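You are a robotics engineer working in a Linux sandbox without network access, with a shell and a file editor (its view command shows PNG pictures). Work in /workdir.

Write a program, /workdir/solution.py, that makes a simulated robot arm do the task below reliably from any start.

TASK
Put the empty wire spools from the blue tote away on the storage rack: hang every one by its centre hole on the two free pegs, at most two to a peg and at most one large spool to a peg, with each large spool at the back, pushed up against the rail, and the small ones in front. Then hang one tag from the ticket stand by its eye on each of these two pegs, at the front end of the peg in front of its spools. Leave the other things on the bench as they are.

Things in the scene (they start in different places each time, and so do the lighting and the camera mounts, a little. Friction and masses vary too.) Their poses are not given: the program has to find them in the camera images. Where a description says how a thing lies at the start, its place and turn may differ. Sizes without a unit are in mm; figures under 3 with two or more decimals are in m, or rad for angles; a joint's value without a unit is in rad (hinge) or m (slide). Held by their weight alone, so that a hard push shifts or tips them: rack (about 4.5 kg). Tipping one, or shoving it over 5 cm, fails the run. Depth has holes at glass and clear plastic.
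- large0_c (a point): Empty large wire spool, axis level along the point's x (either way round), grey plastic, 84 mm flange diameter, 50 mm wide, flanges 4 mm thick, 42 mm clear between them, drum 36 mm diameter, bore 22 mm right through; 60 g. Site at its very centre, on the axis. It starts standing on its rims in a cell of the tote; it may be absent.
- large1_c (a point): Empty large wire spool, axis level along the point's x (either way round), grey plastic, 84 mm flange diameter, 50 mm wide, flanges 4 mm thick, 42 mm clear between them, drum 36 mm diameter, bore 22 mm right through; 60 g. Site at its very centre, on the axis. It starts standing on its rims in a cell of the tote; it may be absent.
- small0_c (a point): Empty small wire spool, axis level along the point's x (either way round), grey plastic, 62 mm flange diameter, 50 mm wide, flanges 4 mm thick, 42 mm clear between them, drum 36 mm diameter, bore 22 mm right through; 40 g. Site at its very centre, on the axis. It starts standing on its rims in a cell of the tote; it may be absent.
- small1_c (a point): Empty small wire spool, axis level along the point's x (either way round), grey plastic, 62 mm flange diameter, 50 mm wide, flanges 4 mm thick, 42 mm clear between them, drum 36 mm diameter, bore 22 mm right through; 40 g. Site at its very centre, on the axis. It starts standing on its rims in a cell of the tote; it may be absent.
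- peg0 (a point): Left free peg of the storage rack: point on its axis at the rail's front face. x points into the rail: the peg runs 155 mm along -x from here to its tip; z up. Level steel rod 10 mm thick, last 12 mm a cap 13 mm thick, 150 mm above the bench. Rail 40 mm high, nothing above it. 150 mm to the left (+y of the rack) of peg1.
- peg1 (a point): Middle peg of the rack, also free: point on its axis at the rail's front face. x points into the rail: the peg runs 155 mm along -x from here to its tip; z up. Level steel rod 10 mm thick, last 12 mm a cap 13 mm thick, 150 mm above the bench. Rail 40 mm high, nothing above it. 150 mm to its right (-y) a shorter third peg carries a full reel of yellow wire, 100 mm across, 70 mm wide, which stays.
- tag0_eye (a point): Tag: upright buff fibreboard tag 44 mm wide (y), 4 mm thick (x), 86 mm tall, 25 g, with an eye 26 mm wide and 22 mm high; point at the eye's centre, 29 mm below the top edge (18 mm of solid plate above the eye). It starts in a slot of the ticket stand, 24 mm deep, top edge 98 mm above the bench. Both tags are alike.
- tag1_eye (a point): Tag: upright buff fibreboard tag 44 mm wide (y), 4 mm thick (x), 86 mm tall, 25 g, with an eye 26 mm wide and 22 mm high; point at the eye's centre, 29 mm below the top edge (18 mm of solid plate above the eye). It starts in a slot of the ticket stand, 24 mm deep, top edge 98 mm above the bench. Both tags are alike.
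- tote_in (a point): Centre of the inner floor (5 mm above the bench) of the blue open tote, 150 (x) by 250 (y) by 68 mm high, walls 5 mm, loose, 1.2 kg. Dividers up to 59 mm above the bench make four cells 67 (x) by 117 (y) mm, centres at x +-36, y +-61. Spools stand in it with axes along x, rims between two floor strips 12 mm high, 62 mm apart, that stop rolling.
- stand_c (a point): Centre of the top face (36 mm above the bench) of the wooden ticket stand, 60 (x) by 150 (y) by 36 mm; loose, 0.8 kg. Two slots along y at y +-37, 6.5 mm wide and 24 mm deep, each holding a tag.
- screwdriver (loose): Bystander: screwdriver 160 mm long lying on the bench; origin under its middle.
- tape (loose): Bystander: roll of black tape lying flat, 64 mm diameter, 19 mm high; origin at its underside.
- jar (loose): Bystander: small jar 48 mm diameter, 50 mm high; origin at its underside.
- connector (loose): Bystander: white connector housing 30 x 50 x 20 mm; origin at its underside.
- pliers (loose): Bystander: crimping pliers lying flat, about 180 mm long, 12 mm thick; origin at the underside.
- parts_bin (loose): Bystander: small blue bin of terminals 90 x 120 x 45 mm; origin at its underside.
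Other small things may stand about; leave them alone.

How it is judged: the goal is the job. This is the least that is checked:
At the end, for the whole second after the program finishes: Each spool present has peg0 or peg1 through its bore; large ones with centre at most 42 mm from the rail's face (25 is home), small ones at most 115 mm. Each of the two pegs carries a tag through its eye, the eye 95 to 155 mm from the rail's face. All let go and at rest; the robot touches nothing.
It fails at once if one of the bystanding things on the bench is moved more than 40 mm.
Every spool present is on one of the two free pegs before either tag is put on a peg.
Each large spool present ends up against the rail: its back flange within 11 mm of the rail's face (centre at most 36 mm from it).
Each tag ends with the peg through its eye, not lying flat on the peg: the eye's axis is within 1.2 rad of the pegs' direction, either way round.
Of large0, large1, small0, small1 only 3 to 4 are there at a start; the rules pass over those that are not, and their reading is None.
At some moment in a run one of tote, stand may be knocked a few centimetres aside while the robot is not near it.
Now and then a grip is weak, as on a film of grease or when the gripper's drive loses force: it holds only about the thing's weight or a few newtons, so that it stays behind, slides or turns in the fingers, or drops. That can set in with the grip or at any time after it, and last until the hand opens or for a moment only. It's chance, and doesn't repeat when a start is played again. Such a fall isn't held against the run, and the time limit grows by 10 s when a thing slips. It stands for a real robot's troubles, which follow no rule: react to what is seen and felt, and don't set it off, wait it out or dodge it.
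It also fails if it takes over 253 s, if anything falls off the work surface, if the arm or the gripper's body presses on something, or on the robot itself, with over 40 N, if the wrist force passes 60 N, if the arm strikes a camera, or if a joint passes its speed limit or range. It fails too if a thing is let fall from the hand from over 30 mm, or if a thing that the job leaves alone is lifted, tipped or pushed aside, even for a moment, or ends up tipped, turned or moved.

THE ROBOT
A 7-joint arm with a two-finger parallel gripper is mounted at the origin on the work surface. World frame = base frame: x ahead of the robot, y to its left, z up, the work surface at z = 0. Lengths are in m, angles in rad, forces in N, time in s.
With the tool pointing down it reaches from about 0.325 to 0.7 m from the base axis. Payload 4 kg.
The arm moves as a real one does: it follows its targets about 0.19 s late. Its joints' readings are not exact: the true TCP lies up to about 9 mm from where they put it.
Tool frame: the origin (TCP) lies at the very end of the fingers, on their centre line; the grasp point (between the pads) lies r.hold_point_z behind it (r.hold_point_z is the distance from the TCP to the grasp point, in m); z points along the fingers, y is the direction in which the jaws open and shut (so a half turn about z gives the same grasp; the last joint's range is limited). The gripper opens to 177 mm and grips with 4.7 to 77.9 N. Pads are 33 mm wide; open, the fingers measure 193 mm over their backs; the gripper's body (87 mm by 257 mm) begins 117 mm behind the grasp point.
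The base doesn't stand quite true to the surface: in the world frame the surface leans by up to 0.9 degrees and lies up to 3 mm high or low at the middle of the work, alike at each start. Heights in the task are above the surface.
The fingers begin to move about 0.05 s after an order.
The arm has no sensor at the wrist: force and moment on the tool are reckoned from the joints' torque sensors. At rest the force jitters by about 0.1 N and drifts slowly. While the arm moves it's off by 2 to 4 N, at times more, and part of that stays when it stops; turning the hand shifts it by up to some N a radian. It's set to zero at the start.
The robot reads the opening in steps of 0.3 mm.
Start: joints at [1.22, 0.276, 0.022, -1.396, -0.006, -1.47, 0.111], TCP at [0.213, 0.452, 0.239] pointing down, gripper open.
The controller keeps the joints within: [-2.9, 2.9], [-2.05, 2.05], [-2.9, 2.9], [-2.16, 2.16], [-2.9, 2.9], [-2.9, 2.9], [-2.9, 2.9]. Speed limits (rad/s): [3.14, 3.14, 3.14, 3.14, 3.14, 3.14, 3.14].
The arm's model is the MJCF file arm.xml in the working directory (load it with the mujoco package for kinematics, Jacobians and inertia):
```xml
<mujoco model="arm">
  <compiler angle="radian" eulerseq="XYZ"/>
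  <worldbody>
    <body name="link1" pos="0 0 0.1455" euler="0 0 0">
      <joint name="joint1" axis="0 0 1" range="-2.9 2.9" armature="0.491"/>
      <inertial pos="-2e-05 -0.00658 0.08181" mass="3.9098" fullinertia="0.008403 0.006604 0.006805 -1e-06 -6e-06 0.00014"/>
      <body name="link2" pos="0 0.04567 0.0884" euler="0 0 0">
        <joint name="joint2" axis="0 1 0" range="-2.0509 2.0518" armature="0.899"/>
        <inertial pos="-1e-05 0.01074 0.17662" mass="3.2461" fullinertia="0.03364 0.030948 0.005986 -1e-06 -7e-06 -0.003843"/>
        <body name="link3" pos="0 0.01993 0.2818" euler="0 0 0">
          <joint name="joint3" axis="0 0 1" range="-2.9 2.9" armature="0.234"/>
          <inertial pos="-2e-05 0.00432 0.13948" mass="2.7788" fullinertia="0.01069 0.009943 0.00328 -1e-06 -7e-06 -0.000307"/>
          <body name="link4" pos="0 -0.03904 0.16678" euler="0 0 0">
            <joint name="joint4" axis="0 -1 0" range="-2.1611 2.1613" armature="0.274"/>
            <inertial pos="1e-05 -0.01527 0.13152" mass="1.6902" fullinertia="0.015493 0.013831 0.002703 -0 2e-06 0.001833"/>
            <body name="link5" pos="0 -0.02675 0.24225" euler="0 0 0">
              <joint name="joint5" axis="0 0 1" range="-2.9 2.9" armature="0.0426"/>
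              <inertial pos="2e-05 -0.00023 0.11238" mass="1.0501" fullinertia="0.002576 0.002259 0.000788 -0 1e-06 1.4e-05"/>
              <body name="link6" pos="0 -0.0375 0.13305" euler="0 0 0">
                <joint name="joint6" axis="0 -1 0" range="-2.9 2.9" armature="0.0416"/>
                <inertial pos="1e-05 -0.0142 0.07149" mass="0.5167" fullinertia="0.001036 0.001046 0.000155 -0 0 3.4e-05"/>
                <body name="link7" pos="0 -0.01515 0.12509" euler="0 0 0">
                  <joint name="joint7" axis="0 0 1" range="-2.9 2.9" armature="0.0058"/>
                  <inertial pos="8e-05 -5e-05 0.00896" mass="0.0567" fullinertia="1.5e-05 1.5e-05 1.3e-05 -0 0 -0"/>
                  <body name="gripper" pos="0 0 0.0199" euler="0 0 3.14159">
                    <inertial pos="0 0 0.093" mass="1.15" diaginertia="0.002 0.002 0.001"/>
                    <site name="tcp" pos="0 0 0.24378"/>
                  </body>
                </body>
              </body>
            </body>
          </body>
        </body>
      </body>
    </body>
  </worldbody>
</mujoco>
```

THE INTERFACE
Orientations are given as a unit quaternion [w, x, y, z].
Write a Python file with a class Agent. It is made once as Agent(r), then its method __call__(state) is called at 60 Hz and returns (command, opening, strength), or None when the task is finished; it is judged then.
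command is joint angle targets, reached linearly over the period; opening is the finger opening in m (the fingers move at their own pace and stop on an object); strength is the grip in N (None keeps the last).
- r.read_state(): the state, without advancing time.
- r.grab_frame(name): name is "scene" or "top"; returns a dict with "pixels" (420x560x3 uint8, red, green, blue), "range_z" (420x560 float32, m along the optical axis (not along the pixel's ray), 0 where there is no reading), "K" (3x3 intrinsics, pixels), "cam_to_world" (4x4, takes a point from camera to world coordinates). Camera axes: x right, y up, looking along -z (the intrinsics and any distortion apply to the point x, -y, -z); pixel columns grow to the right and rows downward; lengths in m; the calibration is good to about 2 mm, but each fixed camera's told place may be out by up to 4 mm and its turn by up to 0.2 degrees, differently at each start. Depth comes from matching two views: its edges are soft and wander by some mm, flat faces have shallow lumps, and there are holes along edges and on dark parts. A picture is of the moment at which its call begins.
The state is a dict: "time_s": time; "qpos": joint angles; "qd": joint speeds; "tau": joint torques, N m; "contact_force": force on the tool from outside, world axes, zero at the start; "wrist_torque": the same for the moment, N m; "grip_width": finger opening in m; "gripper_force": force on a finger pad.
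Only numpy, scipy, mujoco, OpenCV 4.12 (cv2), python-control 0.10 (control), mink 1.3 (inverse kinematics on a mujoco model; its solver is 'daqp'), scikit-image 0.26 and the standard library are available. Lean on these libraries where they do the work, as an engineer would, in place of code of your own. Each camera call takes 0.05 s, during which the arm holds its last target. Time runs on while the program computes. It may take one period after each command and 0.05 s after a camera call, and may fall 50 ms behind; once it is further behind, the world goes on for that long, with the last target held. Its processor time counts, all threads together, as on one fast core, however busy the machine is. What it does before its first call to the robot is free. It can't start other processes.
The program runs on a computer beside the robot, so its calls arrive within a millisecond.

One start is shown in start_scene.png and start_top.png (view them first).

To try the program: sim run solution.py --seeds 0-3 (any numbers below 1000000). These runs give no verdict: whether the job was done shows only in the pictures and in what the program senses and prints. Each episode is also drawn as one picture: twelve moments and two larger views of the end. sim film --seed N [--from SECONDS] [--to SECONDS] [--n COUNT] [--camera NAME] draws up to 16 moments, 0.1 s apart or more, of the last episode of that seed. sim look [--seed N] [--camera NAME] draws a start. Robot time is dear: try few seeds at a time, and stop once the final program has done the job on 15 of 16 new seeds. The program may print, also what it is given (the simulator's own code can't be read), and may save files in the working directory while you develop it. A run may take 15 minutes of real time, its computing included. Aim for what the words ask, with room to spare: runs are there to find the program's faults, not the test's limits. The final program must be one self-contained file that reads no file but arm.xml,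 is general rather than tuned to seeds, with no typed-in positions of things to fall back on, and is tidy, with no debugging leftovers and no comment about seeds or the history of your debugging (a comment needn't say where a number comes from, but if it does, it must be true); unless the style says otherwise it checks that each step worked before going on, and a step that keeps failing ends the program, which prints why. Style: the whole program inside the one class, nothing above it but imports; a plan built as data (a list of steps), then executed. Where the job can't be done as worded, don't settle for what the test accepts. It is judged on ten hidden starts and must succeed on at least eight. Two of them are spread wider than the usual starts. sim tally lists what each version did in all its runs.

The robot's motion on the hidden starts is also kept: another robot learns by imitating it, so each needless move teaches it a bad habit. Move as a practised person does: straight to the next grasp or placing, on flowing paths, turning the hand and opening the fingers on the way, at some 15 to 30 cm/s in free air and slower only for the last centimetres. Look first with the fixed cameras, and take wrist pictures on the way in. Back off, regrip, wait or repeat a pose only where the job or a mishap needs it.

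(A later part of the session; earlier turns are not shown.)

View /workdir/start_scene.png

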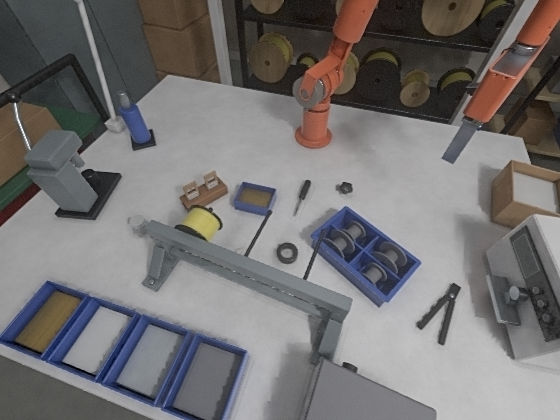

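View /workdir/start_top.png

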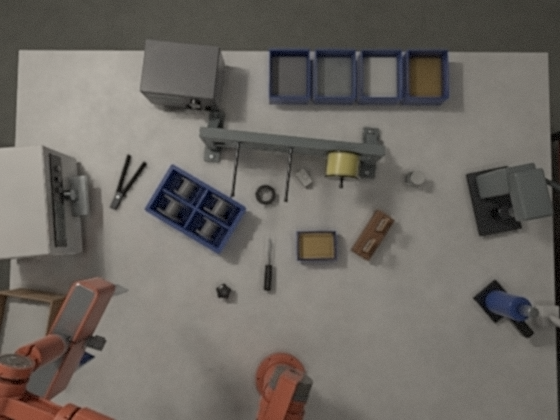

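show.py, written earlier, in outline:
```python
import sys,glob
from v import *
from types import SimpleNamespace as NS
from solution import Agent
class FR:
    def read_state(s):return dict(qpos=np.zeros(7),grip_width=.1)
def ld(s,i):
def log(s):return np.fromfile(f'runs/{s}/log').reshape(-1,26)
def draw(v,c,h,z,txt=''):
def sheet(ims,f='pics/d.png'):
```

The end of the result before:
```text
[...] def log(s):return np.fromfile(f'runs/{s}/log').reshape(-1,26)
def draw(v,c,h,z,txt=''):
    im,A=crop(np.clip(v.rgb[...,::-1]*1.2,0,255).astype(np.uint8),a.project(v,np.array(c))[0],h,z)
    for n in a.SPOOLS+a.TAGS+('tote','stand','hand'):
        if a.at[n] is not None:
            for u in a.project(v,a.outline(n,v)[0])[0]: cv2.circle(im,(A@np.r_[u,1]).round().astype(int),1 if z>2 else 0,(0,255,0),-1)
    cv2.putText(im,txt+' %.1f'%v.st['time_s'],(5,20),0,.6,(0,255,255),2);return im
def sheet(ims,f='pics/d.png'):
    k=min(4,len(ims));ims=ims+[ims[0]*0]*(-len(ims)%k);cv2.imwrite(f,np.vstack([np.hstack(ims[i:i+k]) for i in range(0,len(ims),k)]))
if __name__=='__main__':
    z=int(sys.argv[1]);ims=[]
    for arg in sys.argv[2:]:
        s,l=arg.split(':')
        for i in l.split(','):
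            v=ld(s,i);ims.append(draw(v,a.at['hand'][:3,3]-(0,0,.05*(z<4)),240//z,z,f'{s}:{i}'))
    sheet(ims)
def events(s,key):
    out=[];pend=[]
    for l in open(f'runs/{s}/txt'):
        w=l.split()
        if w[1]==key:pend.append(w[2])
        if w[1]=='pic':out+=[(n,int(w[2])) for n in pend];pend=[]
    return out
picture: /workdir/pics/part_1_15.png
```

```bash
cd /workdir && cat src/2_vision.py src/3_motion.py | sed -n 40,400p
```

```bash
cd /workdir && cat src/4_task.py; sed -n 1,55p src/5_act.py
```

View /workdir/pics/part_1_15.png

```bash
cd /workdir && python -c "
from show import *
np.set_printoptions(linewidth=200,precision=3,suppress=True)
L=log(15);print(L[-40::2,:19])"; cat dbg.txt
```

```text
        geom, distance, normal = np.zeros(count, np.int32), np.zeros(count), np.zeros(3 * count)
        if count:
            mujoco.mj_multiRay(self.world, self.world_data, view.T[:3, 3].copy(), (rays / length[:, None]).ravel(),
                               None, True, -1, geom, distance, normal, count, 10.0)
        return np.where(geom < 0, 3.0, distance / length), self.world.geom_bodyid[geom.clip(0)], normal.reshape(-1, 3)

    def outline(self, name, view):
        """Points on a body's visible outline, and the outline's outward direction in the picture."""
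        T, body = self.at[name], self.world.body(name).id
        edges = (self.edges[name].reshape(-1, 3) @ T[:3, :3].T).reshape(-1, 4, 3)
        edges[:, 0] += T[:3, 3]
        facing = np.einsum("nij,nj->ni", edges[:, 2:], edges[:, 0] - view.T[:3, 3])
        edges = edges[facing[:, 0] * facing[:, 1] < 0]
        points = edges[:, 0]
        across = np.cross(edges[:, 1], points - view.T[:3, 3])
        across *= np.sign(np.sum(across * (edges[:, 2] + edges[:, 3]), 1))[:, None]
        outward = across @ view.T[:3, :2]
        outward /= np.linalg.norm(outward, axis=1)[:, None] + 1e-12
        pixels, depth = self.project(view, points)
        near_depth, near_body, _ = self.cast(view, pixels + 0.15 * outward)
        far_depth, far_body, _ = self.cast(view, pixels + 1.5 * outward)
        keep = (near_body != body) & (far_body != body) & (near_depth > depth - 0.003) & (far_depth > depth - 0.01)
        keep &= np.all((pixels > 3) & (pixels < np.array(view.depth.shape[::-1]) - 4), 1)
        keep &= ~(self.sample(view.depth, pixels[None])[0] < depth - 0.04)
        return points[keep], outward[keep]

    def contrast(self, name, change):
        """Edge strength of a colour change met on leaving a body's outline; hue, where there is one, ignores shadows."""
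        weights = {"rack": (0.7, 0.7, 0.1), "tote": (1.3, 0.8, -1.8), "stand": (-2.2, 0.6, 1.9)}.get(name)
        if name in self.SPOOLS and self.in_tote(self.at[name]):
            weights = (-1.1, -0.9, 1.3)
        return np.maximum(change @ np.float32(weights), 0) if weights else np.linalg.norm(change, axis=-1)

    def in_tote(self, T):
        return np.all(np.abs(self.apply(np.linalg.inv(self.at["tote"]), T[:3, 3])) < (0.075, 0.125, 0.07))

    def snap(self, name, views, span, spacing=0.002):
        """Shift a body, within a span along its own axes, to where its outline meets the strongest edges."""
        T = self.at[name]
        axes = [np.arange(-round(s / spacing), round(s / spacing) + 1) * spacing for s in span]
        shifts = np.stack(np.meshgrid(*axes), -1).reshape(-1, 3) @ T[:3, :3].T
        merit = -np.linalg.norm(shifts, axis=1)
        for view in views:
            points, outward = self.outline(name, view)
            if len(points) > 10:
                thin = slice(None, None, 1 + len(points) // 200)
                pixels, half = self.project(view, points[thin] + shifts[:, None])[0], 0.7 * outward[thin]
                change = self.sample(view.rgb, pixels + half) - self.sample(view.rgb, pixels - half)
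                merit += np.minimum(self.contrast(name, change), 80).sum(1)
        self.put(name, self.shifted(T, shifts[merit.argmax()]))

    def edge_terms(self, name, view, reach):
        """Where the picture's colour edges lie from the outline: points, directions, offsets and their spread."""
        points, outward = self.outline(name, view)
        if not len(points):
            return points, points, np.zeros(0), np.zeros(0)
        pixels, depth = self.project(view, points)
        steps = np.arange(-reach - 1, reach + 1.01, 0.5)
        line = pixels[:, None] + steps[:, None] * outward[:, None]
        along = (outward[:, ::-1] * (1, -1))[:, None]
        profile = sum(self.sample(view.rgb, line + k * along) for k in (-0.7, 0, 0.7)) / 3
        strength = self.contrast(name, profile[:, 2:] - profile[:, :-2])
        before, here, after, steps = strength[:, :-2], strength[:, 1:-1], strength[:, 2:], steps[2:-2]
        merit = (here >= before) * (here > after) * here * np.exp(-(steps / reach) ** 2)
        best = np.arange(len(points)), merit.argmax(1)
        bend = np.maximum(2 * here[best] - before[best] - after[best], 1e-3)
        offset = steps[best[1]] + 0.25 * (after[best] - before[best]) / bend
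        offset[merit[best] < 6] = 99
        pixel_size = depth / view.K[0, 0]
        slant = -np.sum(outward * (pixels - view.K[:2, 2]), 1) / view.K[0, 0]
        spread = pixel_size * np.hypot(0.4, 8 / (here[best] + 1))
        return points, np.c_[outward, slant] @ view.T[:3, :3].T, offset * pixel_size, spread

    def render(self, name, view, budget=1500):
        """The model's depth, body mask and normals on a grid of pixels around a body."""
        corners = self.project(view, self.apply(self.at[name], self.edges[name][::3, 0]))[0]
        limit = np.array(view.depth.shape[::-1]) - 1
        low, high = np.clip([corners.min(0) - 3, corners.max(0) + 4], 0, limit).astype(int)
        stride = int(np.clip(np.sqrt(np.prod(high - low) / budget) + 0.7, 1, 3))
        cols, rows = np.meshgrid(np.arange(low[0], high[0] + 1, stride), np.arange(low[1], high[1] + 1, stride))
        pixels = np.dstack([cols, rows])
        depth, body, normal = self.cast(view, pixels.reshape(-1, 2))
        return SimpleNamespace(pixels=pixels, stride=stride, depth=depth.reshape(cols.shape),
                               mask=body.reshape(cols.shape) == self.world.body(name).id,
                               normal=normal.reshape(*cols.shape, 3), measured=view.depth[rows, cols])

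    def depth_terms(self, name, view):
        """The same as edge_terms for depth readings on the body's faces, away from the soft edges."""
        shot = self.render(name, view)
        soft = cv2.GaussianBlur(shot.depth, (0, 0), 1.5 / shot.stride)
        use = shot.mask & (np.abs(soft - shot.depth) < 0.001) & np.isfinite(shot.measured)
        rays, normal, depth = self.rays(view, shot.pixels[use]), shot.normal[use], shot.depth[use]
        offset = (shot.measured[use] - depth) * np.sum(rays * normal, 1)
        return view.T[:3, 3] + rays * depth[:, None], normal, offset, 0.0015 + 0.0025 * depth ** 2

    def fit(self, name, views, freedom, reaches=(3, 2, 1.5)):
        """Refine a body's pose; freedom is its prior spread along and about its own axes.

        Returns the share of the outline that the pictures confirm."""
        start = self.at[name]
        basis = np.kron(np.eye(2), start[:3, :3]) * freedom
        x = np.zeros(6)
        for reach in reaches:
            terms = [self.edge_terms(name, view, reach) for view in views]
            edge_count = sum(len(term[0]) for term in terms)
            terms += [self.depth_terms(name, view) for view in views]
            points, direction, offset, spread = (np.concatenate(column) for column in zip(*terms))
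            J = np.c_[direction, np.cross(points - self.at[name][:3, 3], direction)] / spread[:, None]
            A, b, step = J @ basis, offset / spread, np.zeros(6)
            for width in (2 * reach, reach, reach, 1.5):
                weight = 1 / (1 + ((b - A @ step) / width) ** 2) ** 2
                step = np.linalg.solve((A.T * weight) @ A + np.eye(6), A.T @ (weight * b) - x)
            x += step
            self.put(name, self.shifted(start, *np.split(basis @ x, 2)))
        return np.sum(np.abs(b - A @ step)[:edge_count] < 1.5) / max(edge_count, 20)

    def level(self, view):
        """Correct a camera's pose so that the bench it sees is the plane z = 0."""
        points = self.cloud([view])[0][::7]
        points = points[(np.abs(points[:, 2]) < 0.025) & (points[:, 0] > 0.1) & (np.hypot(*points.T[:2]) < 0.8)]
        for tolerance in (0.01, 0.006, 0.005, 0.005):
            A = np.c_[points[:, :2], np.ones(len(points))]
            plane = np.linalg.lstsq(A, points[:, 2], rcond=None)[0]
            points = points[np.abs(A @ plane - points[:, 2]) < tolerance]
        self.correct(view, self.pose((0, 0, -plane[2]), pitch=plane[0], roll=-plane[1]))

    def correct(self, view, fix):
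        self.camera_fix[view.camera] = fix @ self.camera_fix[view.camera]
        view.T, view.points = fix @ view.T, None

    def locate(self, name, views, near=None):
        """Find the rack, tote or stand by matching its plan view at a telling height; returns the fit's quality."""
        cell, origin, end = 0.005, np.array([0, -0.8]), np.array([0.9, 0.8])
        points, colours = self.cloud(views)
        red, _, blue = colours.T
        (low, high), tinted, yaws = {
            "rack": ((0.135, 0.18), True, np.arange(-90, 90, 2)),
            "tote": ((0.05, 0.075), blue > 1.35 * red, np.arange(-90, 90, 3)),
            "stand": ((0.028, 0.11), red > 1.3 * blue, np.arange(-90, 90, 4))}[name]
        points = points[tinted & (points[:, 2] > low) & (points[:, 2] < high)]
        if near is not None:
            origin, end = near[:2, 3] - 0.32, near[:2, 3] + 0.32
            yaws = np.degrees(self.coordinates(near)[3]) + np.arange(-30, 31, 3)
        bins = [np.arange(origin[i] - cell / 2, end[i], cell) for i in (1, 0)]
        seen = (np.histogram2d(points[:, 1], points[:, 0], bins)[0] > 0).astype(np.float32)
        radius = int(np.linalg.norm(self.edges[name][:, 0, :2], axis=1).max() / cell) + 5
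        x, y = np.meshgrid(*[np.arange(-radius, radius + 1) * cell] * 2)
        plan = np.zeros(x.shape, np.float32)
        for kind, centre, size in self.parts[name]:
            half = size if kind == "box" else size[[1, 0, 0]]
            if centre[2] + half[2] > low:
                plan[(np.abs(x - centre[0]) < half[0] + 1e-4) & (np.abs(y - centre[1]) < half[1] + 1e-4)] = 1
        plan += 0.7 * (cv2.dilate(plan, np.ones((3, 3))) - cv2.dilate(plan, np.ones((9, 9))))
        matches = []
        for yaw in yaws:
            turned = cv2.warpAffine(plan, cv2.getRotationMatrix2D((radius, radius), -float(yaw), 1), plan.shape)
            _, score, _, spot = cv2.minMaxLoc(cv2.filter2D(seen, -1, turned, borderType=cv2.BORDER_CONSTANT))
            matches.append((score, spot, yaw))
        _, spot, yaw = max(matches)
        self.put(name, self.pose((*(origin + cell * np.array(spot)), 0), np.radians(yaw)))
        return self.settle(name, views[:1] if near is None else views)

    def settle(self, name, views, span=0.012):
        """Refine the pose of something that stands on the bench."""
        self.snap(name, views, (span, span, 0))
        return self.fit(name, views, self.ON_BENCH, (2.5, 2, 1.5))

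    def judge(self, name, views, centre, radius=0.06):
        """A function of a body's pose near a centre: the area in cm2 per view that is better explained with it there.

        A view may carry earlier depth, which stands for the clutter, and a map of where tag colour has appeared."""
        body, T, regions = self.world.body(name).id, self.at[name], []
        self.put(name, None)
        for view in views:
            middle, depth = self.project(view, centre)
            size = depth / view.K[0, 0]
            rows, cols = disk(middle[::-1], radius / size, shape=view.depth.shape)
            pixels, measured = np.c_[cols, rows], view.depth[rows, cols]
            without = np.abs(self.cast(view, pixels)[0] - measured)
            if view.earlier is not None:
                without = np.fmin(without, np.abs(view.earlier[rows, cols] - measured))
            buff = None if view.buff is None else view.buff[rows, cols]
            regions.append((view, pixels, measured, np.fmin(without / 0.015, 1), buff, (100 * size) ** 2))
        self.put(name, T)

        def score(pose):
            self.put(name, pose)
            total = 0.0
            for view, pixels, measured, without, buff, area in regions:
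                depth, bodies, _ = self.cast(view, pixels)
                hit = bodies == body
                beyond = (measured - depth)[hit]
                total += area * np.sum(without[hit] - np.fmin(np.abs(beyond) / 0.015, 1) - 0.7 * (beyond > 0.02))
                if buff is not None:
                    local = (view.T[:3, 3] + self.rays(view, pixels[hit]) * depth[hit, None] - pose[:3, 3]) @ pose[:3, :3]
                    label = np.all(np.abs(local[:, 1:] - (0, -0.029)) < (0.018, 0.0135), 1)
                    amount, telling = buff[hit].T
                    total += area * np.sum(np.where(label, -1, 1) * telling * (2 * amount - 0.8))
                    total -= area * np.sum(8 * (amount[label] - 0.7).clip(0))
            sunk = max(0, -0.002 - self.apply(pose, self.sparse[name])[:, 2].min())
            return total / len(regions) - 2000 * sunk
        return score

    def search(self, name, score, starts, steps, tries=1):
        """Move a body to its best-scoring pose, climbing from the best starts along the axes that have a step size."""
        basis = np.diag(steps)[:, np.flatnonzero(steps)]
        simplex = np.vstack([np.zeros(basis.shape[1]), np.eye(basis.shape[1])])

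        def moved(T, x):
            return T @ self.shifted(np.eye(4), *np.split(basis @ x, 2))

        results = []
        for T in sorted(starts, key=score)[-tries:]:
            result = minimize(lambda x: -score(moved(T, x)), simplex[0], method="Nelder-Mead",
                              options={"initial_simplex": simplex, "maxfev": 12 * len(simplex), "xatol": 0.1, "fatol": 0.1})
            results.append((-result.fun, moved(T, result.x)))
        best, T = max(results, key=lambda result: result[0])
        self.put(name, T)
        return best

    # ------------------------------------------------------------------ arm model and its calibration

    def build_arm(self):
        self.arm = mujoco.MjModel.from_xml_path("arm.xml")
        self.probe = mink.Configuration(self.arm)
        self.solver = mink.Configuration(self.arm)
        self.tool_task = mink.FrameTask("tcp", "site", position_cost=1.0, orientation_cost=0.3)
        self.elbow_task = mink.PostureTask(self.arm, cost=[0, 0, 0.006, 0, 0, 0, 0])
        self.elbow_task.set_target(np.zeros(7))
        self.limits = [mink.ConfigurationLimit(self.arm, min_distance_from_limits=0.04)]
        self.flip = self.pose(roll=np.pi)
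        # Shift and turn of the base in the bench frame, then the offsets of the seven joint readings.
        self.error, self.applied_error = np.zeros(13), np.zeros(13)
        self.error_covariance = np.diag([0.004] * 3 + [0.003] * 10) ** 2
        self.route, self.forces = deque(), deque(maxlen=12)
        self.window = np.hanning(self.BLEND + 2)[1:-1]

    def hand_pose(self, joints=None, error=None):
        joints = self.state["qpos"] if joints is None else joints
        error = self.error if error is None else error
        self.probe.update(joints + error[6:])
        tool = self.probe.get_transform_frame_to_world("tcp", "site").as_matrix()
        return self.shifted(self.camera_fix["scene"], error[:3], error[3:6]) @ tool @ self.flip

    def joints_for(self, T, start, iterations):
        error = self.applied_error
        base = self.shifted(self.camera_fix["scene"], error[:3], error[3:6])
        self.tool_task.set_target(mink.SE3.from_matrix(np.linalg.inv(base) @ T @ self.flip))
        self.solver.update(start + error[6:])
        for _ in range(iterations):
            step = mink.solve_ik(self.solver, [self.tool_task, self.elbow_task], 1.0, "daqp", 1e-4, limits=self.limits)
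            self.solver.integrate_inplace(step, min(1.0, 0.5 / (np.abs(step).max() + 1e-9)))
        return self.solver.q - error[6:]

    def reachable(self, T):
        bearing = np.arctan2(T[1, 3], T[0, 3])
        wrist = np.clip(bearing - self.coordinates(T)[3], -2.8, 2.8)
        joints = self.joints_for(T, np.array([bearing, 0.4, 0, -1.6, 0, -1.2, wrist]), 16)
        miss = self.gap(self.hand_pose(joints, self.applied_error), T)
        return np.linalg.norm(miss * (5, 5, 5, 1, 1, 1)) < 0.01 and abs(joints[4]) < 2.0 and joints[5] < -0.25

    def look(self):
        """Take a scene picture and use the hand in it to refine the arm's calibration (a Kalman update)."""
        self.state = self.r.read_state()
        self.view = self.picture("scene")
        expected, opening = self.hand_pose(), self.state["grip_width"]
        self.put_hand(expected, opening)
        self.fit("hand", [self.view], [0.01] * 3 + [0.001] * 3, (4,))
        self.put_hand(self.at["hand"], opening)
        if self.fit("hand", [self.view], [0.005] * 3 + [0.01] * 3, (2, 1.5)) > 0.55:
            housing = self.pose(self.parts["hand"][0][1])
            J = np.column_stack([self.gap(expected @ housing, self.hand_pose(error=self.error + step) @ housing)
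                                 for step in 1e-5 * np.eye(13)]) / 1e-5
            P = self.error_covariance + np.diag([0.0007] * 3 + [0] * 10) ** 2
            gain = P @ J.T @ np.linalg.inv(J @ P @ J.T + np.diag([0.0007] * 3 + [0.007] * 3) ** 2)
            self.error = self.error + gain @ self.gap(expected @ housing, self.at["hand"] @ housing)
            self.error_covariance = P - gain @ J @ P
        self.put_hand(self.hand_pose(), opening)

    # ------------------------------------------------------------------ motion

    @staticmethod
    def coordinates(T):
        """Position, yaw, pitch and roll; the yaw is kept within half a turn of the arm's bearing, as the wrist is."""
        yaw, pitch, roll = Rotation.from_matrix(T[:3, :3]).as_euler("ZYX")
        return np.r_[T[:3, 3], np.unwrap([np.arctan2(T[1, 3], T[0, 3]), yaw])[1], pitch, roll]

    def advance(self):
        """Move a lead point along the route; the arm follows its moving average, which rounds the corners."""
        remaining = self.PERIOD
        while self.route and remaining > 0:
            goal, speed = self.route[0]
            step = goal - self.lead
            needed = max(np.linalg.norm(step[:3]) / speed, np.linalg.norm(step[3:]) / self.TURN_RATE, 1e-9)
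            self.lead = self.lead + step * min(1, remaining / needed)
            if needed <= remaining:
                self.route.popleft()
            remaining -= needed
        self.trail.append(self.lead)
        point = np.average(self.trail, 0, self.window)
        self.applied_error += 0.15 * (self.error - self.applied_error)
        step = self.joints_for(self.pose(point[:3], *point[3:]), self.target, 2) - self.target
        self.target = self.target + step * min(1, 2.4 * self.PERIOD / (np.abs(step).max() + 1e-9))

    def halt(self, recoil=0.0):
        """Drop the route and hold the hand where it is, or a recoil away from there."""
        self.route.clear()
        self.lead = self.coordinates(self.shifted(self.hand_pose(), recoil))
        self.trail = deque([self.lead] * self.BLEND, maxlen=self.BLEND)

    def go(self, T, speed):
        self.route.append((self.coordinates(T), speed))

    def follow(self, settle=None, against=None, limit=BUMP):
        """Run until the route is used up or, given a settling time, until the hand has arrived.

        Given a direction of travel, returns True on meeting resistance: it stays on a touch and recoils from a bump."""
        baseline = np.mean(self.forces, 0)
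        periods = 0 if settle is None else self.BLEND + round(settle / self.PERIOD)
        while self.route or periods > 0:
            periods -= not self.route
            yield
            self.watch_grip()
            force = np.mean(list(self.forces)[-3:], 0) - baseline
            if against is not None and -force @ against > limit:
                self.halt(0.0 if limit == self.TOUCH else -0.006 * against)
                return True
        return False

    def watch_grip(self):
        if self.held:
            self.grip_in_doubt |= self.state["gripper_force"] < 0.93 * self.strength
            if self.state["grip_width"] < max(self.held_width - 0.008, 0.0012):
                name, self.held = self.held, None
                self.route.clear()
                raise self.Mishap(name, "slipped out of the fingers")

    def wait(self, seconds):
        for _ in range(round(seconds / self.PERIOD)):
            yield

    def obstacles(self, target=None):
        """Points on all but the held thing and a target. Low clutter cannot be in the way inside the tote or stand."""
        names = [name for name in ("rack", "reel", "tote", "stand") + self.SPOOLS + self.TAGS
                 if name not in (target, self.held) and self.at[name] is not None]
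        floor = 0.11 if self.holder.get(target) in ("tote", "stand") else 0
        return np.vstack([self.clutter[self.clutter[:, 2] > floor], self.equipment]
                         + [self.apply(self.at[name], self.sparse[name]) for name in names])

    def clearance(self, poses, points, load=None):
        """For each hand pose, the least distance of the hand and of a load (name, pose in hand) from the points."""
        poses, opening = np.array(poses), self.opening or self.held_width
        bodies = [([("box", (0, 0, 0.1955), np.array([0.027, 0.129, 0.049]))] + self.parts["fittings"], poses, 0.2, 0.22),
                  ([("box", (0, side * (opening / 2 + 0.004), 0.068), np.array([0.0165, 0.004, 0.068]))
                    for side in (-1, 1)], poses, 0.06, 0.11)]
        if load:
            bodies.append((self.parts[load[0]], poses @ load[1], 0, 0.09))
        least = np.full(len(poses), 0.03)
        for parts, frames, height, extent in bodies:
            centres = frames[:, :3, 3] + height * frames[:, :3, 2]
            near = points[np.all((points > centres.min(0) - extent) & (points < centres.max(0) + extent), 1)]
```

```text
    # ------------------------------------------------------------------ finding things

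    def survey(self):
        """Find everything before moving, and bring the top camera into line with the scene camera."""
        views = scene, top = [self.picture(camera) for camera in ("scene", "top")]
        for view in views:
            self.level(view)
        self.put_hand(self.hand_pose(), self.state["grip_width"])
        self.quality = {name: self.locate(name, views) for name in ("rack", "tote", "stand")}
        for name, quality in self.quality.items():
            if quality < 0.35:
                raise self.Mishap(name, "not found")
        self.put("reel", self.at["rack"])
        self.register(top)
        self.find_spools(views)
        for name, y in zip(self.TAGS, (-0.037, 0.037)):
            self.put(name, self.at["stand"] @ self.pose((0, y, 0.069)))
            self.holder[name] = "stand"
        self.first_views, self.view = views, scene
        self.clutter = self.first_clutter = self.thin(self.unexplained(views, 0.012), 0.012)
        self.equipment = self.boxed_in(self.first_clutter)
        self.halt()

    def register(self, top):
        """Shift, turn and scale the top view so that it agrees with the scene view on the tote and the stand."""
        pairs = []
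        for name in ("tote", "stand"):
            T = self.at[name]
            self.locate(name, [top], near=T)
            pairs.append((complex(*T[:2, 3]), complex(*self.at[name][:2, 3])))
            self.put(name, T)
        (a, a_top), (b, b_top) = pairs
        ratio, foot = (b - a) / (b_top - a_top), complex(*top.T[:2, 3])
        shift = a - ratio * (a_top - foot) - foot * ratio / abs(ratio)
        self.focal_fix["top"] = 1 / abs(ratio)
        top.K[0, 0] /= abs(ratio)
        self.correct(top, self.pose((shift.real, shift.imag, 0), np.angle(ratio)))

    def find_spools(self, views):
        """Try both sizes in every cell of the tote and keep what explains the depth readings."""
        trials = []
        for cell in product((-0.036, 0.036), (-0.061, 0.061)):
            for kind, radius in self.RADIUS.items():
                name = kind + "0"
                self.put(name, self.at["tote"] @ self.pose((*cell, 0.005 + radius)))
                self.settle(name, views, 0.008)
                trials.append((self.judge(name, views, self.at[name][:3, 3])(self.at[name]), cell, kind, self.at[name]))
                self.put(name, None)
        filled = set()
        for score, cell, kind, T in sorted(trials, key=lambda trial: -trial[0]):
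            free = [name for name in self.SPOOLS if name[:-1] == kind and name not in self.holder]
            if score > 2 and free and cell not in filled:
                filled.add(cell)
                self.put(free[0], T)
                self.holder[free[0]] = "tote"
        if len(filled) < 3:
            raise self.Mishap("tote", f"only {len(filled)} spools seen in it")

    @staticmethod
    def thin(points, spacing):
        return points[np.unique(np.round(points / spacing) @ (1, 1e3, 1e6), return_index=True)[1]]

    def unexplained(self, views, height):
        """Points above a height that belong neither to the robot nor to a modelled body."""
        points = self.cloud(views)[0]
        keep = np.concatenate([view.firm for view in views]) & (points[:, 2] > height) & (points[:, 0] > -0.1)
        keep &= np.abs(np.hypot(*points.T[:2]) - 0.575) < 0.375
        points = points[keep]
        keep = np.ones(len(points), bool)
        self.probe.update(self.state["qpos"])
        joints = self.probe.data.xpos
        for a, b in zip(joints[:-1], joints[1:]):
            share = np.clip((points - a) @ (b - a) / np.sum((b - a) ** 2), 0, 1)
            keep &= np.linalg.norm(points - a - share[:, None] * (b - a), axis=1) > 0.13
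        for name, T in self.at.items():
            if T is not None:
                near = keep & (np.linalg.norm(points - T[:3, 3], axis=1) < 0.35)
                blur = 0.025 if name == "rack" or T[2, 3] > 0.12 else 0.009
                keep[near] = self.distance(self.parts[name], T, points[near]) > blur
        return points[keep]

    def boxed_in(self, points):
        """Points on an upright box around each tall piece of equipment, for the hand to stay out of."""
        tall, points = points[points[:, 2] > 0.16], points[points[:, 2] > 0.018]
        cells = np.round((tall[:, :2] + 1) / 0.02).astype(int)
        plan = np.zeros((101, 101), np.uint8)
        plan[tuple(cells.T)] = 1
        labels = cv2.connectedComponents(plan)[1][tuple(cells.T)]
        boxes = [np.zeros((0, 3))]
        for label in np.unique(labels):
            top = tall[labels == label]
            if len(top) > 30:
                piece, height = points[KDTree(top[:, :2]).query(points[:, :2])[0] < 0.05], np.percentile(top[:, 2], 80)
                corners = cv2.boxPoints(cv2.minAreaRect(piece[:, :2].astype(np.float32)))
                rim = np.linspace(corners, np.roll(corners, 1, 0), 40).reshape(-1, 2)
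                boxes += [np.c_[rim, np.full(len(rim), z)] for z in np.arange(height, 0.1, -0.02)]
        return self.thin(np.vstack(boxes), 0.015)

    def follow_holder(self, holder):
        """Refit the tote or the stand to the latest picture; if it was knocked aside, its contents go with it."""
        before, views = self.at[holder], [self.view]
        self.snap(holder, views, (0.032, 0.032, 0), 0.004)
        quality = self.fit(holder, views, self.ON_BENCH, (2, 1.5))
        if quality < 0.8 * self.quality[holder]:
            views = views + [self.picture("top")]
            quality = self.locate(holder, views, near=before)
        if quality < 0.35 or np.linalg.norm(self.gap(before, self.at[holder]) * (1, 1, 1, 0, 0, 0.1)) < 0.003:
            self.put(holder, before)
            return
        contents = [name for name in self.holder if self.holder[name] == holder]
        for name in contents:
            self.put(name, self.at[holder] @ np.linalg.inv(before) @ self.at[name])
        if holder == "tote":
            for name in contents:
                self.settle(name, views)

    def track(self, name):
        """Update the pose of the thing about to be picked from the latest picture."""
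        holder = self.holder[name]
        if holder in ("tote", "stand"):
            self.follow_holder(holder)
            self.home[name] = holder, np.linalg.inv(self.at[holder]) @ self.at[name]
        if holder == "tote":
            self.fit(name, [self.view], 0.2 * self.ON_BENCH, (2, 1.5))
        if holder == "loose" and name in self.SPOOLS and self.score_in_place(name) < -1:
            raise self.Mishap(name, "rolled away")

    def score_in_place(self, name):
        return self.judge(name, [self.view], self.at[name][:3, 3])(self.at[name])

    def by_faces(self):
        """Whether the held thing is pinched along its own axis, in which case the hand hides much of it."""
        return abs(self.in_hand[1, 0]) > 0.5

    def measure_grip(self, name):
        """Look at the held thing and, if it has slid or turned in the fingers, update its pose in the hand."""
        self.look()
        hand, tag = self.at["hand"], name in self.TAGS
        expected = hand @ self.in_hand
        score = self.judge(name, [self.view], expected[:3, 3] - (0, 0, 0.015), 0.065)
        doubtful = self.grip_in_doubt or score(expected) < 3
        slides = (-0.006, 0, 0.006, 0.012, 0.018, 0.026) if doubtful else (0, 0.006)
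        turns = (-1.4, -0.95, -0.6, -0.3, 0, 0.3, 0.6, 0.95) if doubtful else (0,)
        starts = [self.shifted(expected, hand[:3, :3] @ (lean, 0, -slide), turn * hand[:3, 1])
                  for slide, turn, lean in product(slides, turns, (-0.006, 0, 0.006) if tag else (0,))]
        axes = [1, 0, 2, 4, 3, 5] if self.by_faces() else range(6)
        seen = self.search(name, score, starts, np.take([0.003, 0, 0.004, 0, 0.12, 0], axes), 1 + doubtful)
        self.fit(name, [self.view], np.take([0.001, 0.0015, 0.002, 0, 0.04, 0], axes), (1.5, 1))
        x, _, z, _, turn, _ = self.gap(self.in_hand, np.linalg.inv(hand) @ self.at[name])
        if seen > 1:
            slid = abs(z) > (0.0015 if doubtful else 0.005)
            turned = tag or abs(turn) > (0.07 if doubtful else 0.12)
            self.in_hand = self.shifted(self.in_hand, (x * turned, 0, z * slid), (0, turn * turned, 0))
        self.put(name, hand @ self.in_hand)
        self.grip_in_doubt = False
        return seen

    def on_peg(self, name, distance, drop=0.0):
        """Pose of a thing whose centre is at a distance from the rail, in line with its peg."""
        return self.at["rack"] @ self.pose((-distance, self.PEG_Y[self.peg[name]], self.PEG_HEIGHT - drop))

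    def threaded(self, name):
        """A thing's distance from the rail if its peg passes through it, else None."""
        T = np.linalg.inv(self.on_peg(name, 0, self.PLAY / 2)) @ self.at[name]
        if np.hypot(*T[1:3, 3]) < 0.012 and abs(T[0, 0]) > 0.7 and 0 < -T[0, 3] < self.PEG_LENGTH + 0.003:
            return -T[0, 3]
        return None

    def seen_on_peg(self, name, distances):
        """Look for a thing hanging at about one of the given distances from the rail; returns the true one or None."""
        starts = [self.on_peg(name, distance, self.PLAY) for distance in distances]
        score = self.judge(name, [self.view], np.mean(starts, 0)[:3, 3], 0.055 + np.ptp(distances) / 2)
        steps = [0.002, 0, 0, 0, 0, 0]
        if name in self.TAGS:
            starts += [T @ self.pose((0, 0, 0.009 * abs(tilt)), pitch=tilt)
                       for T in starts for tilt in (-2.2, -1.9, -1.6, -1.2, -0.8, 0.8, 1.2, 1.6)]
            steps = [0.003, 0.003, 0, 0, 0.15, 0]
        seen = self.search(name, score, starts, steps)
        self.fit(name, [self.view], [0.002, 0.002, 0.001, 0, 0.02, 0.02], (1.5,))
        return self.threaded(name) if seen > 0.5 else None

    def seen_in_holder(self, name, home):
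        """Look for a thing back where it was taken from: a holder, and a pose in that holder."""
        self.put(name, self.at[home[0]] @ home[1])
        if name in self.SPOOLS:
            return self.settle(name, [self.view], 0.008) > 0.6 and self.score_in_place(name) > 2
        points = self.cloud([self.view])[0]
        heights = points[np.linalg.norm(points[:, :2] - self.at[name][:2, 3], axis=1) < 0.025, 2]
        return np.sum(np.abs(heights - 0.09) < 0.015) > 3 and np.sum(np.abs(heights - 0.12) < 0.012) < 3

    def mark_buff(self, view, first):
        """Mark in a view the tag-coloured pixels that the first view did not have, and return their points."""
        tint = np.median(first.rgb[::8, ::8].reshape(-1, 3), 0)
        now, then = ((v.rgb + 10) / (tint + 10) for v in (view, first))
        buff, buff_before = (np.clip((1 - c[..., 2] / c[..., 0]) / 0.3, 0, 1) for c in (now, then))
        known = (buff_before < 0.4) & (now[..., 0] < 1.5 * now[..., 1]) & ~(first.depth < view.depth - 0.08)
        too_wide = cv2.dilate(cv2.erode(np.uint8(known & (buff > 0.7)), np.ones((11, 11))), np.ones((29, 29))) > 0
        known &= ~too_wide
        rows, cols = np.nonzero(known & (buff > 0.4))
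        pixels = np.c_[cols, rows]
        points = view.T[:3, 3] + self.rays(view, pixels) * view.depth[rows, cols, None]
        keep = ~(np.abs(points[:, 2] - 0.06) > 0.07)
        wooden = [self.world.body(name).id for name in ("stand",) + self.TAGS]
        for offset in product((-2, 0, 2), repeat=2):
            keep &= ~np.isin(self.cast(view, pixels + offset)[1], wooden)
        known[rows, cols] = keep
        view.earlier, view.buff = np.where(too_wide, view.depth, first.depth), np.dstack([buff, known])
        return points[keep & np.isfinite(points[:, 2])]

    def seen_loose(self, name, views):
        """Search what is new on the bench for a dropped thing, in any attitude."""
        tag = name in self.TAGS
        self.put(name, None)
        points = self.unexplained(views, 0.015)
        points = points[(points[:, 2] < 0.16) & (KDTree(self.first_clutter).query(points)[0] > 0.015)]
        if tag:
            points = np.vstack([points] + [self.mark_buff(*pair) for pair in zip(views, self.first_views)])
        points = points[(np.hypot(*points.T[:2]) < 0.8) & (np.abs(points[:, 1]) < 0.62)]
        best = (4.0, None)
        for _ in range(3):
            if len(points) < 20:
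                break
            tree = KDTree(points[:, :2])
            densest = tree.query_ball_point(points[:, :2], 0.035, return_length=True).argmax()
            inside = np.linalg.norm(points[:, :2] - points[densest, :2], axis=1) < 0.07
            blob, points = points[inside], points[~inside]
            centre, yaws = np.percentile(blob, (5, 95), 0).mean(0), np.arange(0, 2 * np.pi, np.pi / 8)
            score = self.judge(name, views, centre, 0.07)
            if tag:
                def lying(height, yaw, slope):
                    return self.pose((*centre[:2], height), yaw, slope - np.pi / 2) @ self.pose((0, 0, 0.014))
                flat, free = [0, 0.005, 0.005, 0.15, 0, 0], [0.005] * 3 + [0.15] * 3
                families = [([lying(0.002, yaw, 0) for yaw in part], flat, 1.1) for part in np.split(yaws, 4)]
                families += [([lying(height, yaw, side * slope) for yaw in yaws for slope in (0, 0.4, 0.8, 1.2, 1.5)
                               for height in (centre[2], centre[2] - 0.01)], free, 1) for side in (-1, 1)]
            else:
                radius, top = self.RADIUS[name[:-1]], np.percentile(blob[:, 2], 98)
                tilted = [self.pose((*centre[:2], top - radius * np.cos(slope) - 0.025 * np.sin(slope)), yaw, -slope)
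                          for yaw in yaws for slope in (0, 0.4, 0.8, 1.3)]
                families = [([self.pose((*centre[:2], radius), yaw) for yaw in yaws[:8]], 0.6 * self.ON_BENCH, 1.15),
                            ([self.pose((*centre[:2], 0.025), pitch=-np.pi / 2)], [0, 0.005, 0.005, 0, 0, 0], 1.15),
                            (tilted, [0.008] * 3 + [0, 0.2, 0.2], 1)]
            for starts, steps, preference in families:
                self.search(name, score, starts, steps, 2)
                seen = preference * self.search(name, score, [self.at[name]], steps)
                if seen > best[0]:
                    self.fit(name, views, 0.4 * np.array(steps), (1.5, 1))
                    best = (seen, self.at[name])
            if best[0] > 8:
                break
        self.put(name, best[1])
        self.clutter = self.thin(self.unexplained(views, 0.012), 0.006)
        return best[1] is not None

    # ------------------------------------------------------------------ grasps

    def grasps(self, name):
        """Ways to take a thing as it lies: (cost, style, the thing's pose, its pose in the hand, width)."""
        T = self.at[name]
        half_turn = self.pose(yaw=np.pi)
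        if name in self.TAGS:
            for face in (T, T @ half_turn):
                yield 0, "edges", face, self.pose((0, 0, 0.008)), 0.044
                yield 3, "edges", face, self.pose((0, 0, -0.008)), 0.044
                yield 7, "faces", face, self.pose((0, 0, -0.014), np.pi / 2), 0.004
                for lean, along in product(np.arange(-4, 5) * 0.25, (-0.06, -0.042, -0.028, -0.018, 0.015, 0.032)):
                    in_hand = self.pose((0, 0, 0.008), pitch=np.pi / 2 + lean) @ self.pose((0, 0, -along))
                    if self.holder[name] == "loose":
                        at_label = -0.05 < along < 0
                        yield 100 * abs(along + 0.028) + 2 * (not at_label), "label" if at_label else "end", face, in_hand, 0.044
        else:
            for axis in (T[:3, 0], -T[:3, 0]):
                level = self.pose(T[:3, 3], np.arctan2(axis[1], axis[0]), -np.arcsin(axis[2].clip(-1, 1)))
                if abs(axis[2]) < 0.7:
                    for roll, depth in product(np.arange(-5, 6) * 0.15, (0.013, 0.008)):
                        yield 100 * (0.013 - depth), "drum", level @ self.pose(roll=roll), self.pose((0, 0, depth)), 0.036
                if axis[2] > 0.5:
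                    for roll, lean, turn in product(np.arange(32) * np.pi / 16, (0.6, 0.8, 1.05), (np.eye(4), half_turn)):
                        in_hand = turn @ self.pose((0, 0, 0.008), pitch=lean - np.pi / 2) @ self.pose((-0.023, 0, 0))
                        yield 3 + 4 * abs(lean - 0.8), "rim", level @ self.pose(roll=roll), in_hand, 2 * self.RADIUS[name[:-1]]

    def fingertips(self):
        return np.array(list(product((-0.0165, 0.0165), (-self.opening / 2, self.opening / 2), (0,))))

    def crowding(self, hand, points):
        """A penalty for how near the hand comes to the points on its way in to a pose."""
        approach = [hand @ self.pose((0, 0, rise)) for rise in (0, 0.03, 0.06, 0.09)]
        return (1000 * max(0, 0.008 - self.clearance(approach, points[points[:, 2] > 0.1]).min())
                + 3000 * max(0, 0.003 - self.clearance(approach, points).min()))

    def choose_grasp(self, name):
        """The reachable grasp with the least turning and tilting among those that leave the hand room."""
        points, options = self.obstacles(name), []
        points = points[np.linalg.norm(points[:, :2] - self.at[name][:2, 3], axis=1) < 0.4]
        for cost, style, T, in_hand, width in self.grasps(name):
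            hand = T @ np.linalg.inv(in_hand)
            if hand[2, 2] > 0.5:
                yaw = self.coordinates(hand)[3]
                cost += 0.5 * (abs(yaw - self.lead[3]) + abs(yaw)) + 3 * np.arccos(min(hand[2, 2], 1))
                options.append(SimpleNamespace(cost=cost, style=style, hand=hand, in_hand=in_hand, width=width))
        best, bound = None, 18
        for grasp in sorted(options, key=lambda option: option.cost):
            if grasp.cost >= bound:
                break
            for slack, penalty in ((self.SLACK, 0), (self.SLACK / 2, 3)):
                self.opening = grasp.width + slack
                if grasp.cost + penalty < bound:
                    cost = grasp.cost + penalty + self.crowding(grasp.hand, points)
                    if cost < bound and self.reachable(grasp.hand):
```

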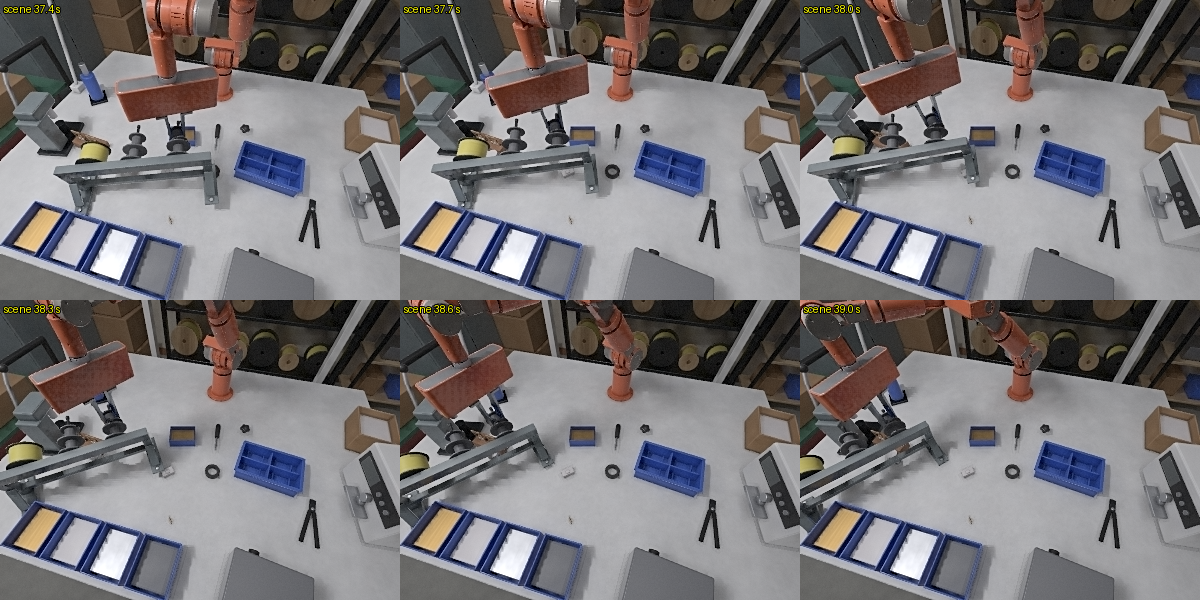

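```text
[[ 38.283   0.547  -0.311   0.213   1.051   0.014   0.014  -4.7    -2.797 -18.802   0.039  50.85   -0.411   0.602  -0.004  -0.981  -0.014  -1.567  -1.472]
 [ 38.317   0.547  -0.319   0.21    1.073   0.012   0.015  -5.186  -2.149 -18.976   0.039  49.121  -0.424   0.613  -0.004  -0.969  -0.013  -1.568  -1.507]
 [ 38.35    0.547  -0.327   0.208   1.096   0.009   0.016  -3.996  -1.648 -21.149   0.038  47.927  -0.436   0.624  -0.004  -0.957  -0.011  -1.569  -1.542]
 [ 38.383   0.547  -0.334   0.205   1.119   0.008   0.017  -5.615  -1.083 -20.323   0.038  46.876  -0.448   0.635  -0.003  -0.945  -0.01   -1.571  -1.576]
 [ 38.417   0.547  -0.342   0.202   1.142   0.007   0.018  -6.218  -0.767 -20.728   0.038  46.227  -0.46    0.647  -0.002  -0.933  -0.01   -1.573  -1.61 ]
 [ 38.45    0.547  -0.349   0.199   1.165   0.005   0.019  -7.264  -0.2   -20.887   0.038  45.886  -0.473   0.658   0.     -0.919  -0.01   -1.575  -1.644]
 [ 38.483   0.547  -0.357   0.196   1.187   0.003   0.019  -6.55   -0.526 -20.722   0.038  45.709  -0.484   0.671   0.002  -0.905  -0.01   -1.577  -1.677]
 [ 38.517   0.547  -0.365   0.193   1.21    0.001   0.019  -7.037  -0.51  -19.917   0.038  45.759  -0.496   0.683   0.004  -0.89   -0.01   -1.579  -1.71 ]
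 [ 38.55    0.548  -0.373   0.19    1.232  -0.      0.018  -5.593   1.339 -20.439   0.038  45.915  -0.507   0.696   0.005  -0.875  -0.01   -1.581  -1.742]
 [ 38.583   0.548  -0.381   0.188   1.254  -0.001   0.018  -6.618   0.965 -21.189   0.038  45.239  -0.519   0.71    0.005  -0.858  -0.01   -1.584  -1.775]
 [ 38.617   0.547  -0.39    0.185   1.275  -0.001   0.018  -6.276  -1.067 -20.06    0.038  44.466  -0.53    0.723   0.006  -0.84   -0.01   -1.587  -1.808]
 [ 38.65    0.547  -0.398   0.182   1.296  -0.002   0.017  -7.393  -2.631 -19.8     0.038  43.954  -0.542   0.737   0.006  -0.822  -0.01   -1.591  -1.84 ]
 [ 38.683   0.546  -0.407   0.18    1.316  -0.002   0.017  -8.185  -1.861 -17.718   0.038  42.96   -0.553   0.751   0.005  -0.803  -0.01   -1.596  -1.872]
 [ 38.717   0.546  -0.415   0.177   1.336  -0.002   0.016  -6.295  -1.778 -18.785   0.038  43.674  -0.563   0.765   0.006  -0.784  -0.01   -1.6    -1.902]
 [ 38.75    0.546  -0.423   0.174   1.353  -0.002   0.016  -5.5    -2.471 -19.81    0.038  44.866  -0.573   0.779   0.005  -0.766  -0.01   -1.604  -1.929]
 [ 38.783   0.545  -0.426   0.172   1.37   -0.011   0.019  -8.735  17.028  -5.49    0.039  47.918  -0.582   0.792   0.006  -0.748  -0.004  -1.615  -1.953]
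 [ 38.817   0.545  -0.427   0.17    1.385  -0.018   0.024 -15.58   24.795   5.241   0.039  54.578  -0.586   0.802   0.007  -0.732   0.     -1.628  -1.973]
 [ 38.85    0.544  -0.428   0.169   1.399  -0.024   0.029 -20.215  33.603  14.145   0.039  62.152  -0.588   0.811   0.007  -0.718   0.002  -1.64   -1.989]
 [ 38.883   0.544  -0.428   0.169   1.41   -0.031   0.03  -21.877  44.716  22.782   0.039  68.889  -0.592   0.818   0.007  -0.706   0.008  -1.649  -2.003]
 [ 38.917   0.544  -0.428   0.168   1.419  -0.036   0.032 -25.362  50.636  30.168   0.039  74.84   -0.594   0.824   0.007  -0.697   0.012  -1.657  -2.015]]

import os, pickle, time
Base=Agent
class Agent(Base):
    def __init__(s,r):
        np.set_printoptions(precision=1,suppress=True,linewidth=200)
        s.dir='runs/r_%d'%time.time_ns(); os.makedirs(s.dir); print('DIR',s.dir); s.log=[]; s.n=0; s.txt=open(s.dir+'/txt','w',buffering=1); s.lf=open(s.dir+'/log','wb',buffering=0)
        Base.__init__(s,r)
    def p(s,*a): print('%.2f'%s.state['time_s'],*a,file=s.txt)
    def __call__(s,st):
        s.new=[]; t=time.process_time()
        try: o=Base.__call__(s,st)
        except SystemExit: o=None
        t=time.process_time()-t
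        if t>.06: s.p('cpu',round(t,3))
        for v in s.new:
            pickle.dump(dict(camera=v.camera,rgb=v.rgb.astype(np.uint8),depth=v.depth,K=v.K,T=v.T,at=dict(s.at),st=s.state,holder=dict(s.holder),error=s.error),open(s.dir+'/%02d.pkl'%s.n,'wb')); s.p('pic',s.n,v.camera); s.n+=1
        s.lf.write(np.r_[st['time_s'],s.coordinates(s.hand_pose()),st['contact_force'],st['grip_width'],st['gripper_force'],st['qpos'],s.target].tobytes())
        return o
    def picture(s,c,*a):
        v=Base.picture(s,c,*a); s.new.append(v); return v
    def look(s):
        s.state=s.r.read_state(); a=s.hand_pose(); Base.look(s); s.p('look',s.gap(a,s.hand_pose())*1000)
    def track(s,n):
        a=s.at[n]; o=Base.track(s,n); s.p('track',n,s.gap(a,s.at[n])*1000); return o
    def measure_grip(s,n,*k):
        a=s.in_hand; q=Base.measure_grip(s,n,*k); s.p('grip',n,'%.1f'%q,s.gap(np.eye(4),a)*1000,'->',s.gap(a,s.in_hand)*1000); return q
    def search(s,*a):
        s.ls=Base.search(s,*a); return s.ls
    def seen_on_peg(s,n,d):
        o=Base.seen_on_peg(s,n,d); s.p('confirm',n,s.gap(np.eye(4),np.linalg.inv(s.on_peg(n,0))@s.at[n])*1000,'ok' if o else 'NO','%.1f'%s.ls); return o
    def seen_loose(s,n,v):
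        o=Base.seen_loose(s,n,v); s.p('loose',n,o and (s.at[n][:3,3]*1000,s.at[n][:3,0]*100,s.at[n][:3,2]*100)); return o
    def seen_in_holder(s,n,v):
        o=Base.seen_in_holder(s,n,v); s.p('inholder',n,o); return o
    def choose_grasp(s,n):
        g=Base.choose_grasp(s,n); s.p('grasp',n,g.style,s.coordinates(g.hand)*1000,'%.1f'%g.cost); return g
    def travel(s,T):
        k=len(s.route); Base.travel(s,T); s.p('travel',*[(p[:4]*1000).round() for p,_ in list(s.route)[k:]])
    def fit(s,*a,**k):
        s.lq=Base.fit(s,*a,**k); return s.lq
    def halt(s,*a):
        s.p('halt'); Base.halt(s,*a)
```

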